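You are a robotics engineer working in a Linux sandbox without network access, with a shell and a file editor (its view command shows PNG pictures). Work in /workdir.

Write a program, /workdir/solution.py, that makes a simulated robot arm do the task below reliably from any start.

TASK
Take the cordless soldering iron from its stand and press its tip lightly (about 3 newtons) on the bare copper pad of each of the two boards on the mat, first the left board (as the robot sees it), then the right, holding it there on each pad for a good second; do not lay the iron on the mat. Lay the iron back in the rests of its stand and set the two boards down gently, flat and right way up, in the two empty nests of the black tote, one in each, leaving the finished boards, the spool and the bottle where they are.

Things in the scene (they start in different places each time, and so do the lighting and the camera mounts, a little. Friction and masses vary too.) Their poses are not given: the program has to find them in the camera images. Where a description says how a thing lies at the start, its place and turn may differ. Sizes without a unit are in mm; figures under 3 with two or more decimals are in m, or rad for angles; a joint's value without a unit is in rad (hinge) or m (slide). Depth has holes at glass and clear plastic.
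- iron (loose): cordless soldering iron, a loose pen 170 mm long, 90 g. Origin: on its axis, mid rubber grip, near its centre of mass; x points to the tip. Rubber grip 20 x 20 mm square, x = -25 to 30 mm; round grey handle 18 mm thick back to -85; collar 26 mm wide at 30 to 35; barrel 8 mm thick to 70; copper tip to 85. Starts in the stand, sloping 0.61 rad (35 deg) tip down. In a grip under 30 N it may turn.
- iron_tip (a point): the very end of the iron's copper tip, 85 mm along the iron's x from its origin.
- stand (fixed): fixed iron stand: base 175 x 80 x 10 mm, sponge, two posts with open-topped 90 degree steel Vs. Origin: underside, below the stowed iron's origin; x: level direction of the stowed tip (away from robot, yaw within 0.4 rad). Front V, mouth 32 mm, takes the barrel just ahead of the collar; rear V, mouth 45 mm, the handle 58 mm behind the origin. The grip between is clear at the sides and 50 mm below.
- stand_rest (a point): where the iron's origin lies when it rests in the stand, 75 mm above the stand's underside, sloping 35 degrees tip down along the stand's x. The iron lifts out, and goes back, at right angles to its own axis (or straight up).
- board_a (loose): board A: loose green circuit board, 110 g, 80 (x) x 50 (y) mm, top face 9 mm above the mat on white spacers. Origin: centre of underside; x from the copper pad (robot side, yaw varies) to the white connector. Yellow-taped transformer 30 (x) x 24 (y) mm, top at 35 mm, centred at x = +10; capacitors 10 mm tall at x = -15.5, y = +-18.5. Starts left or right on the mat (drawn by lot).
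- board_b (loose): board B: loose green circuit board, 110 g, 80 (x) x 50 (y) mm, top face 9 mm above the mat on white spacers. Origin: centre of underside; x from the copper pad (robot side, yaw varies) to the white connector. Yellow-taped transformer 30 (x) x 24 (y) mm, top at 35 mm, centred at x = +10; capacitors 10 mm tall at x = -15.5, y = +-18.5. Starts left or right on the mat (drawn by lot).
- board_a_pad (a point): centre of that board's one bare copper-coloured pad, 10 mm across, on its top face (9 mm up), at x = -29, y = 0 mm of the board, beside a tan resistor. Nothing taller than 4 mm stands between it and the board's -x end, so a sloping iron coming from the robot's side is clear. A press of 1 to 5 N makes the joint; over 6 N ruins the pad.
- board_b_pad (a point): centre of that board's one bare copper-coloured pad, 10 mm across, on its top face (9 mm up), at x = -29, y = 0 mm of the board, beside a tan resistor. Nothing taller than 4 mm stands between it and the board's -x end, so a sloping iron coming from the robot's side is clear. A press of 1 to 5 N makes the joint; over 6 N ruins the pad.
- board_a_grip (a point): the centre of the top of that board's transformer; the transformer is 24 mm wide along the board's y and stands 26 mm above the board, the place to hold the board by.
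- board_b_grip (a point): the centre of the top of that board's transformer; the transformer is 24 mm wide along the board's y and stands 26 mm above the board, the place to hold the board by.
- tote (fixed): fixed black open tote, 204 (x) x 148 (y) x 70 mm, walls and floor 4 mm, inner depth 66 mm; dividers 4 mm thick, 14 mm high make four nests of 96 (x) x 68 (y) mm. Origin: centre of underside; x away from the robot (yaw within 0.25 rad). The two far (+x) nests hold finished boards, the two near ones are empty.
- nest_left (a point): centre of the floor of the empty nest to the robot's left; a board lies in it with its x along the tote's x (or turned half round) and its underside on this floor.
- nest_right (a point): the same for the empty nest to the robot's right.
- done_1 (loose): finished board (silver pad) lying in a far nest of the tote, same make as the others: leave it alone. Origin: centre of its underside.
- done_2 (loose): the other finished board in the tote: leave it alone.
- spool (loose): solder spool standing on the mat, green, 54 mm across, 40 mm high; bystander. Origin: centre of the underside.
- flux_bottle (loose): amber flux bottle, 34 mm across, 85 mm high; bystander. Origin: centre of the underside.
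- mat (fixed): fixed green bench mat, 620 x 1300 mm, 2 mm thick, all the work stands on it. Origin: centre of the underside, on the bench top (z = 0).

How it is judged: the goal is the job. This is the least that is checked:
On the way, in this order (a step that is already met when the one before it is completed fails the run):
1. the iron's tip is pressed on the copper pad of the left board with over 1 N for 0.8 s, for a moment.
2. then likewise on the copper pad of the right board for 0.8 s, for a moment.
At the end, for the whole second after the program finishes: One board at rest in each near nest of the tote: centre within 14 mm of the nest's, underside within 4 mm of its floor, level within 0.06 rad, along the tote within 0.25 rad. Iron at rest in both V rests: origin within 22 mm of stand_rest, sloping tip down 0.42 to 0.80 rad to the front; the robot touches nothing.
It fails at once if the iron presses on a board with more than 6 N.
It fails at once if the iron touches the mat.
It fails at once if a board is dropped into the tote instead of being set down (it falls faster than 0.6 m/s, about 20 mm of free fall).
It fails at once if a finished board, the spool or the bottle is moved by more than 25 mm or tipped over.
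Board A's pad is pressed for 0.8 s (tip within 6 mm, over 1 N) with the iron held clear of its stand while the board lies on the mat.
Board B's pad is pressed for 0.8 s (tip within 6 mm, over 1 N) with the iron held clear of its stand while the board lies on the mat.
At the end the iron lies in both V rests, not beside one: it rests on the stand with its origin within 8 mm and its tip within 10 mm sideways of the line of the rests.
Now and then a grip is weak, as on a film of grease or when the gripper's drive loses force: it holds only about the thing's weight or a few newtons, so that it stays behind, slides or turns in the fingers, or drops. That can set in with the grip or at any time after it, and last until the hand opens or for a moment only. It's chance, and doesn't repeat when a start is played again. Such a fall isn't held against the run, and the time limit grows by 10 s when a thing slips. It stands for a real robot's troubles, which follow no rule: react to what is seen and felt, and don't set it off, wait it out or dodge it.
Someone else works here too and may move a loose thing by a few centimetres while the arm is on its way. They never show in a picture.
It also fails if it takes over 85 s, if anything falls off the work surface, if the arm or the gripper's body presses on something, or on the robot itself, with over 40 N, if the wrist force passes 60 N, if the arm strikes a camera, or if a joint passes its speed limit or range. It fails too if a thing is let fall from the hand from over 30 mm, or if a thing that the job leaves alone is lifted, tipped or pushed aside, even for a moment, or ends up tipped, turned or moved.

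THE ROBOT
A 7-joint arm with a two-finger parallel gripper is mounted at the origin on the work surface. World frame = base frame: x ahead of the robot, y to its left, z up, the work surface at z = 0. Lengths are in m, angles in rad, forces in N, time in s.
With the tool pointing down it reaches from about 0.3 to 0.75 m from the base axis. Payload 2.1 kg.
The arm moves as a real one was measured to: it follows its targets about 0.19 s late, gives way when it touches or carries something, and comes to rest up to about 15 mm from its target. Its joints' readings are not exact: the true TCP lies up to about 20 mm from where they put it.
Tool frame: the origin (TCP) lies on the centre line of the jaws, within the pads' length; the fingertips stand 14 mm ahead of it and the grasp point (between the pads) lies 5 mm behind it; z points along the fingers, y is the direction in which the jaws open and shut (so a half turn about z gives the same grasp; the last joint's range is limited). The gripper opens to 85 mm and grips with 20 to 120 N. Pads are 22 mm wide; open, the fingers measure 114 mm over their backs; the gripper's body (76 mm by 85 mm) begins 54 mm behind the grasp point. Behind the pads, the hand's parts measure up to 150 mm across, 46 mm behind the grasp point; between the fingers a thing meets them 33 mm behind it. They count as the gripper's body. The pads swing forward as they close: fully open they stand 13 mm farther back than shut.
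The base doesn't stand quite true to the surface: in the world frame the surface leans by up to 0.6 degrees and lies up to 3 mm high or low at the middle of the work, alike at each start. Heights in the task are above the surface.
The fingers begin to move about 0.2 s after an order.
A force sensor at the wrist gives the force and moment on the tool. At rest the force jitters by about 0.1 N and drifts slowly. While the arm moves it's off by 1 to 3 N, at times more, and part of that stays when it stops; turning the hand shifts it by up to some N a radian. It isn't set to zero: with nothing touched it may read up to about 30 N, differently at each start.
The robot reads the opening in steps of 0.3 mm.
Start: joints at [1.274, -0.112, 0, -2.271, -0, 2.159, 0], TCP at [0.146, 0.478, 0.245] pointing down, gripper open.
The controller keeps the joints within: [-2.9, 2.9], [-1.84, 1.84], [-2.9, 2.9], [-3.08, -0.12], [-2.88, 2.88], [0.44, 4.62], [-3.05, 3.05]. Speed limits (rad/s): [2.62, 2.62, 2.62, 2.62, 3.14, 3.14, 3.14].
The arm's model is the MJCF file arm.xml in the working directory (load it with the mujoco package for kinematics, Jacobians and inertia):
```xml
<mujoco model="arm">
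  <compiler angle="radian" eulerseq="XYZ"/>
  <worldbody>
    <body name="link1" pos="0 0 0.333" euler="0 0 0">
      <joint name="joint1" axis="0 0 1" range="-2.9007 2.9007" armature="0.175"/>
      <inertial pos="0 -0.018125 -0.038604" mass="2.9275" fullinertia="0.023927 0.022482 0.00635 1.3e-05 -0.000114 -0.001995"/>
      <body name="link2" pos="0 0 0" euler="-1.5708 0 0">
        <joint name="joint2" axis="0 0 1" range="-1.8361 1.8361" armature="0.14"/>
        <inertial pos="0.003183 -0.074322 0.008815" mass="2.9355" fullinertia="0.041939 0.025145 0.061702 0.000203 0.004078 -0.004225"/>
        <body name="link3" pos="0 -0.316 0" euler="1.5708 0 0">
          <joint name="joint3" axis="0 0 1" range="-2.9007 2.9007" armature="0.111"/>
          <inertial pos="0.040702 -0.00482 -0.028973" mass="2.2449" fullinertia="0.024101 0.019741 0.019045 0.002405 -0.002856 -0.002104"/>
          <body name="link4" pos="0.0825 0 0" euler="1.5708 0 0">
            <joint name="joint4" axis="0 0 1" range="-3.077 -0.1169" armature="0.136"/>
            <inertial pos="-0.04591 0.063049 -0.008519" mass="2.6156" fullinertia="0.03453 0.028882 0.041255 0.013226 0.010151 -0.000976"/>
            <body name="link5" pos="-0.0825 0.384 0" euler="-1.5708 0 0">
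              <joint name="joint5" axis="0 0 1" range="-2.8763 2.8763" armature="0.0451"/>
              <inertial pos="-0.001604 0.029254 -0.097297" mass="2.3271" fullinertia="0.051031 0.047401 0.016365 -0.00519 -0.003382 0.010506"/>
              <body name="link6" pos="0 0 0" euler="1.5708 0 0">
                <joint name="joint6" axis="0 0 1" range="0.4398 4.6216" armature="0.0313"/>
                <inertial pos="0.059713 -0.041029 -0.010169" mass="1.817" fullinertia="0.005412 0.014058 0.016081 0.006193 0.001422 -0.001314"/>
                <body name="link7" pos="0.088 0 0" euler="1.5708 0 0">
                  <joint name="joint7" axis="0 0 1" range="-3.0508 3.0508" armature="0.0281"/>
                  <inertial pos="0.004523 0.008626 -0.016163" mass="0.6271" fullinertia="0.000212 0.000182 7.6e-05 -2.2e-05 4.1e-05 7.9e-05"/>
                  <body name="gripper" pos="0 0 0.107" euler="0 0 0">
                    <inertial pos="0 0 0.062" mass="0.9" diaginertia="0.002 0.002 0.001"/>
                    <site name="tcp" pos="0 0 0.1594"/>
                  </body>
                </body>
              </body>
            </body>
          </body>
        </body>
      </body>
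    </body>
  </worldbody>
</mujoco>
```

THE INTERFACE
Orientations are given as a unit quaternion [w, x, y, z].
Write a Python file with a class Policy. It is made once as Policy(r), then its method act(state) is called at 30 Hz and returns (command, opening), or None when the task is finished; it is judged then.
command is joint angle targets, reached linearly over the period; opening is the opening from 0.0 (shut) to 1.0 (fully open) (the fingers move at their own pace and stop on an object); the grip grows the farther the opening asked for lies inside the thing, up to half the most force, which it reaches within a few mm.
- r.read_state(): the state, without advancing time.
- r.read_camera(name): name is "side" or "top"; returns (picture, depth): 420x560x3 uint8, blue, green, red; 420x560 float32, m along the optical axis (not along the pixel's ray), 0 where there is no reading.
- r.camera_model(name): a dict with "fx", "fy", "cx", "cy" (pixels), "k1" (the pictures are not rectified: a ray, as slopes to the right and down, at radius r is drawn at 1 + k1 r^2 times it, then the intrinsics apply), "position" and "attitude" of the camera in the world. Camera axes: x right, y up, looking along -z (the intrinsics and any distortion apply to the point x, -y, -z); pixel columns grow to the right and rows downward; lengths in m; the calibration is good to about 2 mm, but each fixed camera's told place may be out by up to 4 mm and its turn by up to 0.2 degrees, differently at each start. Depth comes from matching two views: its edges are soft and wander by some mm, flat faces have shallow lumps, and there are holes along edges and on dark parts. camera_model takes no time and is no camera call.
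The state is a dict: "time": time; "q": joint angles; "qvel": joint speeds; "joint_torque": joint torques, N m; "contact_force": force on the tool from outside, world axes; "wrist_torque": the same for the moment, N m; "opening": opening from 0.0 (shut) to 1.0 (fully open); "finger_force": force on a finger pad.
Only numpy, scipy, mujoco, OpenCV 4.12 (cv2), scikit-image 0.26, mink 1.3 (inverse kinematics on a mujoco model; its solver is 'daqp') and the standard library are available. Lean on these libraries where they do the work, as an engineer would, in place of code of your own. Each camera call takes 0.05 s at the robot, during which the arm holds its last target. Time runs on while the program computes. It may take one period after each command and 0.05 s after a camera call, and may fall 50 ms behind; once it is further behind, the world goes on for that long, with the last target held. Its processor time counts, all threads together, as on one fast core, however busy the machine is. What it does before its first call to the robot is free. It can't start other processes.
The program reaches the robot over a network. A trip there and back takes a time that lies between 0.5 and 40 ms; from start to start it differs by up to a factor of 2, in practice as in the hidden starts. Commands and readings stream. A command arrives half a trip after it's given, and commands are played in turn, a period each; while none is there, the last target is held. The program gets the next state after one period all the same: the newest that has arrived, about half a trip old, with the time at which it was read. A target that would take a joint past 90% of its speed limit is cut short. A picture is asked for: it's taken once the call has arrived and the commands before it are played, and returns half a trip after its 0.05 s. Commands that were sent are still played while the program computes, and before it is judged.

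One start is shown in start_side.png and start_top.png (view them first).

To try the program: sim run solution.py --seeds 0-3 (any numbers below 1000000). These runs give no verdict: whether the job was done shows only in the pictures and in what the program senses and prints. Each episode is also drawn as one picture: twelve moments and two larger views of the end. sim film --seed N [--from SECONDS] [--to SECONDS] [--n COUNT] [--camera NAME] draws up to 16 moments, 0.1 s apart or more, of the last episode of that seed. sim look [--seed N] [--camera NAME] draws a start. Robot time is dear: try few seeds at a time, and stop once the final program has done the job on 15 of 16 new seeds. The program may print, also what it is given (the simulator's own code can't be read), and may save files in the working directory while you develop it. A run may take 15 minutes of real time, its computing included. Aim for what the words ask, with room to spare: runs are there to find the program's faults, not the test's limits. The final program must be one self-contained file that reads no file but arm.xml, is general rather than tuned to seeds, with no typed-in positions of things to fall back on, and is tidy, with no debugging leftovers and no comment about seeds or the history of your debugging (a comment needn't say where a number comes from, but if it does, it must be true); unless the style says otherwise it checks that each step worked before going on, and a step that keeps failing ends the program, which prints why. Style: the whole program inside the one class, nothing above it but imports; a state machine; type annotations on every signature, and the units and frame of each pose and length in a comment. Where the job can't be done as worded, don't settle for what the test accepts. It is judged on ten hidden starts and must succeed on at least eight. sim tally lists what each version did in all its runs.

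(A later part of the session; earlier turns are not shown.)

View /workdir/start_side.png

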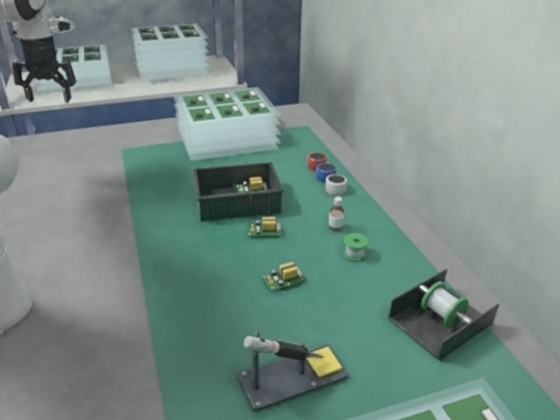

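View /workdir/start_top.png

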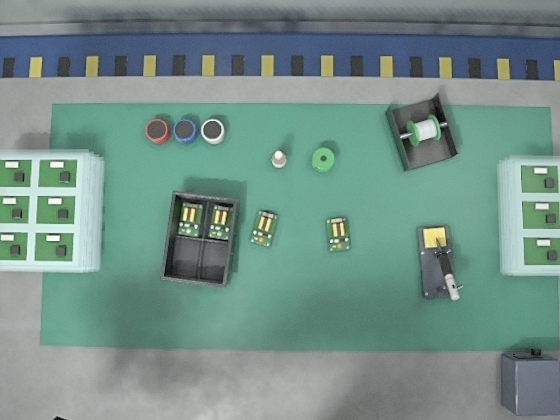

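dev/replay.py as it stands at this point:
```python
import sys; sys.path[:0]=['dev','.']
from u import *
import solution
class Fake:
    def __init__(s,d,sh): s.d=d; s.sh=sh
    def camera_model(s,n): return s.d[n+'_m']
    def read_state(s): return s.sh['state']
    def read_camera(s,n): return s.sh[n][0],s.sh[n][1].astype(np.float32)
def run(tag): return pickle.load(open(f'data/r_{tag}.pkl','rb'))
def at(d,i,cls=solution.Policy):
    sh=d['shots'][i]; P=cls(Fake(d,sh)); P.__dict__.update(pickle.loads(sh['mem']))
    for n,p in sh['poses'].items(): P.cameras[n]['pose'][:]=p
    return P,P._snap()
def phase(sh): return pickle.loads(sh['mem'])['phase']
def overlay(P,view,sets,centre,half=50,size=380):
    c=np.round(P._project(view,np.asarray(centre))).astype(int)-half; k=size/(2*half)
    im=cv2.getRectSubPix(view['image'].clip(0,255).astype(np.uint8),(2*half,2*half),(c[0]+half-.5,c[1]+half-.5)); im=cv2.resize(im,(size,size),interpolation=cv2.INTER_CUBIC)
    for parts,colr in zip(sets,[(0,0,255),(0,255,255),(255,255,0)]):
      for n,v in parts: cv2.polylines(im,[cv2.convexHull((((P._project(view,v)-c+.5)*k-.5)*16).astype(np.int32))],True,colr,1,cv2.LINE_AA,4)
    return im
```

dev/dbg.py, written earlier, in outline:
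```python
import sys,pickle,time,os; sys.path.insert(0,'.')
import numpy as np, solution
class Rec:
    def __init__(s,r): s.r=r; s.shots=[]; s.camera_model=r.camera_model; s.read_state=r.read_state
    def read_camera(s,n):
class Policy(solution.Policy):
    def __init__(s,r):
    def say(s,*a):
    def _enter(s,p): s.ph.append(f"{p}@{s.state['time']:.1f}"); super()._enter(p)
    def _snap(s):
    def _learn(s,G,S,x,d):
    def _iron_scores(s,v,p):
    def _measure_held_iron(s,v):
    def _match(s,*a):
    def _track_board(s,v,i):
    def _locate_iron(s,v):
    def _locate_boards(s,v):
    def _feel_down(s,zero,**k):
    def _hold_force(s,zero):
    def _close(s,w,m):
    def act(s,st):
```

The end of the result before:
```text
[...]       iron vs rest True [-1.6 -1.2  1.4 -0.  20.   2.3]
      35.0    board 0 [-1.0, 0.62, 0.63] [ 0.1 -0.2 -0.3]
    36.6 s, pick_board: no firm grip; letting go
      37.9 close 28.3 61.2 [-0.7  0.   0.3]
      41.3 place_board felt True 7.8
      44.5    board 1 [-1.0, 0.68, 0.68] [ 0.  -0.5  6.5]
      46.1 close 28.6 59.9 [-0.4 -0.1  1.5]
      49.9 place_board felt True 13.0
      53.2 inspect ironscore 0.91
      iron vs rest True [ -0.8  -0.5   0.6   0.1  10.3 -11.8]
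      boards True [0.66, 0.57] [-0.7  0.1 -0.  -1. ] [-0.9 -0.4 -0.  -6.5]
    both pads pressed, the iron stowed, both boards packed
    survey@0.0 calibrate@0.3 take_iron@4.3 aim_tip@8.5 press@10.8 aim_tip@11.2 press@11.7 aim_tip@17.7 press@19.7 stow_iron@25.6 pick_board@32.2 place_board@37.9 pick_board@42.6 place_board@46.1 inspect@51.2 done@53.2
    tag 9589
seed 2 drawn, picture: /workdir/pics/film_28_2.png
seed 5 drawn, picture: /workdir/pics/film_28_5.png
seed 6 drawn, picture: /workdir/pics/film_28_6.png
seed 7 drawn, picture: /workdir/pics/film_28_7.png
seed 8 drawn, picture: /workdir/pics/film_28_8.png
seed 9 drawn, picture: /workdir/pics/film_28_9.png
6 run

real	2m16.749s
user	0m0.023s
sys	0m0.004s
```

View /workdir/pics/film_28_9.png

```bash
cd /workdir; cat > /tmp/w.py <<'E'
import sys; sys.path.insert(0,'dev')
from replay import *
for f in sorted(glob.glob('data/r_*')):
  L=pickle.load(open(f,'rb'))['log']
  if not L: continue
  ff=col(L,'finger_force'); w=(ff>.5)&(ff<45); i=0
  while i<len(L):
    j=i
    while j<len(L) and w[j]: j+=1
    if j-i>2: print(f,L[i]['phase'],round(L[i]['time'],1),round(L[j-1]['time'],1),np.median(ff[i:j]).round(1),L[i]['p'],ff[j:j+2])
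    i=j+1
E
python /tmp/w.py
cat > dev/drop.py <<'E'
import sys; sys.path.insert(0,'dev')
import dbg, json
class Policy(dbg.Policy):
    V=False
    def __init__(s,r):
        s.t0={}; super().__init__(r); tag=f"{int(r.camera_model('top')['position'][0]*1e7)%10000:04d}"; s.plan=json.load(open('dev/plan.json'))[tag]; s.n=0
    def _enter(s,p): s.t0.setdefault(p,s.state['time']); super()._enter(p)
    def act(s,st):
        o=super().act(st); p,t=s.plan
        if o and p in s.t0 and st['time']>s.t0[p]+t and s.n<9:
            if not s.n: s.w=s.held_width+.003; print('DROP',st['time'],s._hand()[:3,3]*1e3)
            s.n+=1; return o[0],s.w/.085
        return o
E
echo '{"5719":["aim_tip",0.6],"7791":["press",0.0],"8328":["place_board",0.8],"1425":["place_board",1.5]}' > dev/plan.json; sim run dev/drop.py --seeds 2,5,6,7
```

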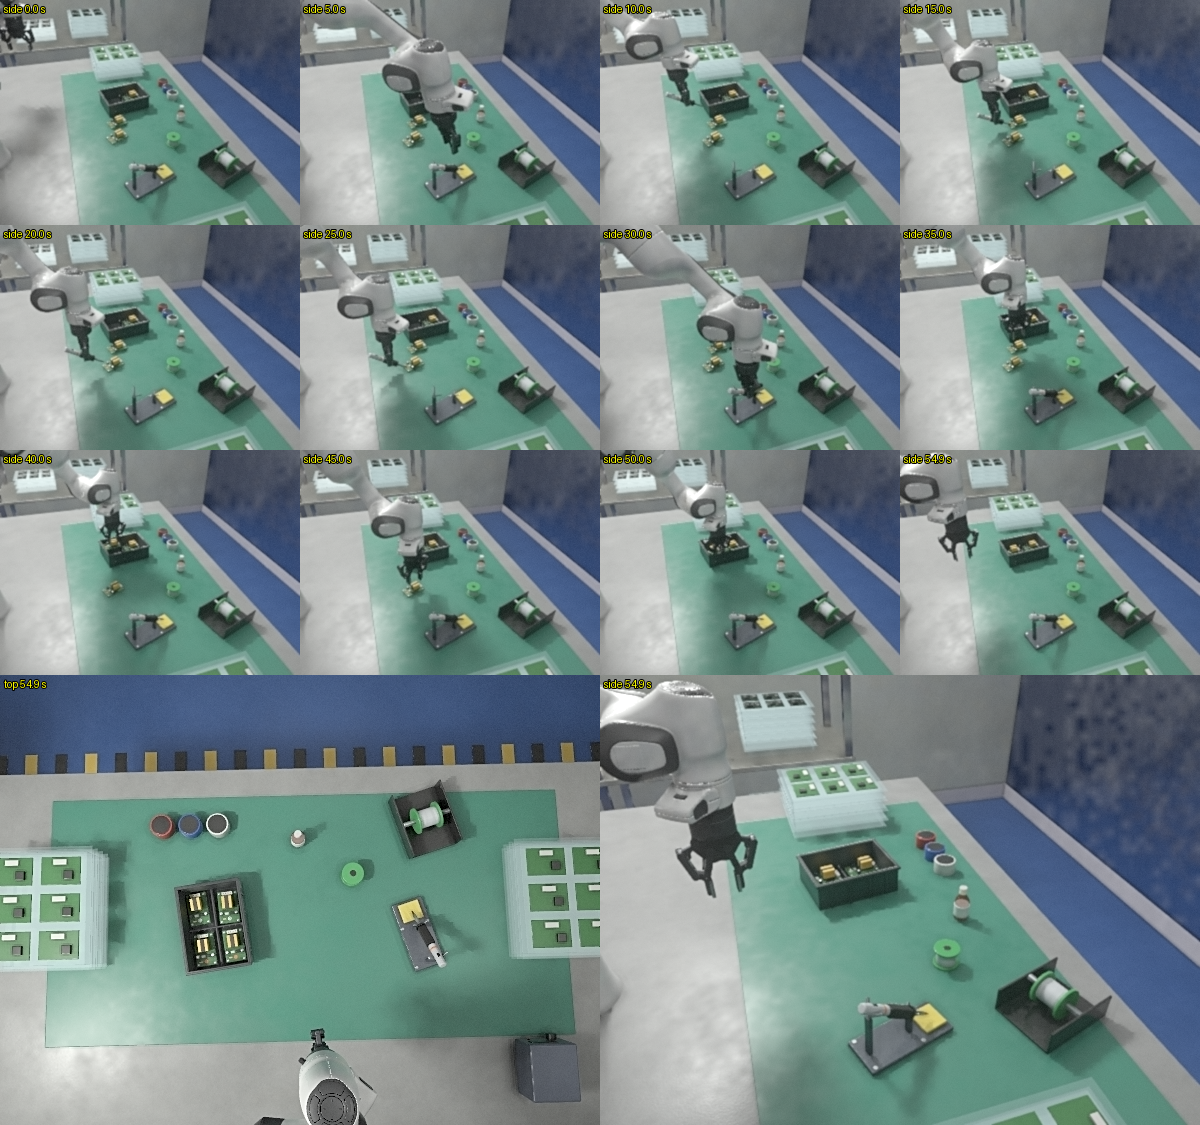

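```text
data/r_1425.pkl place_board 41.9 46.0 43.5 [ 0.61 -0.08  0.04] [0. 0.]
data/r_5719.pkl place_board 33.5 37.5 31.4 [0.6  0.05 0.03] [0. 0.]
data/r_5719.pkl place_board 42.6 46.6 31.1 [ 0.66 -0.09  0.04] [0. 0.]
data/r_8305.pkl pick_board 34.8 35.0 3.6 [0.59 0.01 0.04] [0. 0.]
data/r_8328.pkl take_iron 7.3 16.2 26.2 [ 0.54 -0.34  0.07] [0. 0.]
data/r_8380.pkl pick_board 32.1 32.6 10.6 [0.58 0.07 0.03] [0. 0.]
data/r_8877.pkl place_board 43.5 47.9 20.2 [ 0.56 -0.11  0.04] [0. 0.]
data/r_9589.pkl aim_tip 11.2 11.2 8.8 [0.38 0.06 0.08] [60.47 58.52]
data/r_9589.pkl pick_board 36.6 36.8 20.4 [0.52 0.09 0.03] [0. 0.]
data/r_9589.pkl place_board 40.6 40.7 15.1 [0.54 0.26 0.05] [64.56 64.56]
seed 2: stopped at 23.59 s: the arm or the gripper's body pressed on something with over 40 N (gripper body on stand_c6) (23.59 s, 1.72 s of it while the program computed)
  peaks (forces smoothed over 0.04 s; joint_speed as a share of its limit): {'wrist_N': 32.48, 'joint_speed': 0.77}; upsets: ['board_a was moved 19 mm at 5.7 s']
  printed:
    6.8 s, take_iron: no firm grip; letting go
    DROP 9.8 [ 548.6 -189.9  174.8]
    10.4 s, aim_tip (0 soldered, 0 packed): the load slipped out of the hand; retrying
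      iron vs rest True [ -37.   239.4 -108.3  -45.9 -639.9  154.3]
      boards True [0.78, 0.78] [ 138.  -204.4   -4.     9. ] [ 211.2 -277.8   -4.   285.2]
    19.4 s, stow_iron (0 soldered, 0 packed): the hand ran into something; retrying
      boards True [0.76, 0.77] [ 138.  -204.5   -4.    12.7] [ 211.1 -278.    -4.   297.1]
seed 5: ran (80.98 s, 3.56 s of it while the program computed)
  peaks (forces smoothed over 0.04 s; joint_speed as a share of its limit): {'wrist_N': 30.69, 'joint_speed': 0.63}
  printed:
    DROP 10.5833 [471.8 106.8  75.4]
    10.8 s, press (0 soldered, 0 packed): the grip went weak; retrying
    11.2 s, aim_tip (0 soldered, 0 packed): the load slipped out of the hand; retrying
      iron vs rest True [  75.7  542.5  -50.4 -580.5 -354.7 1361.3]
      boards True [0.78, 0.83] [  94.6 -211.1   -4.  -331.8] [  15.7 -256.1   -4.   443.9]
    17.0 s, take_iron (0 soldered, 0 packed): the hand ran into something; retrying
      iron vs rest True [  37.2  326.6  -59.4   50.9 -576.3 -152.8]
      boards True [0.79, 0.83] [  94.6 -211.1   -4.  -331.3] [  15.7 -256.    -4.   443.6]
      iron vs rest True [ 2.   1.8 -0.6 -0.2 24.7 20. ]
      MISS [-0.2 -0.7 -1.3] ok=True max 3.1 last-s mean 2.9 t>1N 1.7
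      MISS [-0.7 -0.  -0.7] ok=True max 3.0 last-s mean 2.8 t>1N 1.7
      iron vs rest True [-1.2 -1.9  1.4 -0.2 20.9 16. ]
      iron vs rest True [ 0.2 -0.5  0.5  0.   8.9 -5.1]
      boards True [0.59, 0.68] [ -0.3  -1.4  -0.  -10.1] [-0.6 -3.1 -0.  -0.4]
    both pads pressed, the iron stowed, both boards packed
    survey@0.0 calibrate@0.4 take_iron@3.9 aim_tip@8.0 press@10.3 aim_tip@10.8 recover@11.2 take_iron@13.8 recover@17.0 take_iron@19.9 stow_iron@26.0 take_iron@32.1 aim_tip@35.9 press@38.1 aim_tip@44.2 press@46.4 stow_iron@52.1 pick_board@58.3 place_board@63.2 pick_board@68.5 place_board@72.1 inspect@77.3 done@79.2
    tag 7791
seed 6: ran (56.11 s, 2.67 s of it while the program computed)
  peaks (forces smoothed over 0.04 s; joint_speed as a share of its limit): {'wrist_N': 19.78, 'joint_speed': 0.79}
  printed:
      MISS [-0.9 -0.4 -0.7] ok=True max 3.0 last-s mean 2.8 t>1N 1.7
      MISS [-0.2 -0.  -1.3] ok=True max 3.1 last-s mean 2.9 t>1N 1.7
      iron vs rest True [-1.3 -0.7  0.7 -0.1 19.6  9.8]
    35.6 s, pick_board: no firm grip; letting go
    DROP 37.7417 [451.5 108.5 123.4]
    38.4 s, place_board (2 soldered, 0 packed): the load slipped out of the hand; retrying
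      iron vs rest True [ 0.1  0.2  0.1 -0.  13.9  1.7]
      boards True [0.77, 0.44] [  56.1 -236.    -4.   205. ] [  86.1 -297.    -4.   293.7]
    43.6 s, pick_board (2 soldered, 0 packed): the board has moved; retrying
    46.5 s, pick_board (2 soldered, 0 packed): the hand ran into something; retrying
      iron vs rest True [ 0.1  0.2  0.1 -0.  14.6  2. ]
      boards True [0.77, 0.42] [  66.5 -232.1   -4.   203.2] [  86.  -297.    -4.   290.9]
    51.9 s, pick_board (2 soldered, 0 packed): the board has moved; retrying
    54.7 s, pick_board (2 soldered, 0 packed): the hand ran into something; giving up
    survey@0.0 calibrate@0.3 take_iron@4.0 aim_tip@8.3 press@10.8 aim_tip@16.6 press@18.8 stow_iron@24.6 pick_board@31.2 place_board@36.9 recover@38.4 pick_board@41.3 pick_board@43.6 recover@46.5 pick_board@49.5 pick_board@51.9 failed@54.7
    tag 8328
seed 7: ran (50.96 s, 2.22 s of it while the program computed)
  peaks (forces smoothed over 0.04 s; joint_speed as a share of its limit): {'wrist_N': 4.79, 'joint_speed': 0.79}
  printed:
      MISS [-0.1 -0.4  2. ] ok=True max 3.0 last-s mean 2.8 t>1N 1.7
      MISS [-0.   0.6  3.3] ok=True max 3.1 last-s mean 2.9 t>1N 1.6
      iron vs rest True [-0.2 -0.8  1.  -0.  15.3  3. ]
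    DROP 34.45 [519.8 312.1 123.8]
    35.0 s, place_board (2 soldered, 0 packed): the load slipped out of the hand; retrying
      iron vs rest True [-0.3 -0.6  0.6  0.   2.4 -6.1]
      boards True [0.86, 0.64] [ 0.3 -4.  -0.  56.3] [  98.8 -341.4   -4.   428. ]
      iron vs rest True [-0.3 -0.6  0.5  0.   2.8 -5.8]
      boards True [0.65, 0.73] [ 0.3 -4.  -0.  56.3] [-0.6 -1.6 -0.  -0. ]
    both pads pressed, the iron stowed, both boards packed
    survey@0.0 calibrate@0.3 take_iron@3.9 aim_tip@7.9 press@10.2 aim_tip@15.6 press@17.7 stow_iron@22.9 pick_board@29.1 place_board@32.9 recover@35.0 pick_board@37.9 place_board@41.9 inspect@47.3 done@49.2
    tag 1425
seed 2 drawn, picture: /workdir/pics/film_32_2.png
seed 5 drawn, picture: /workdir/pics/film_32_5.png
seed 6 drawn, picture: /workdir/pics/film_32_6.png
seed 7 drawn, picture: /workdir/pics/film_32_7.png
4 run
```

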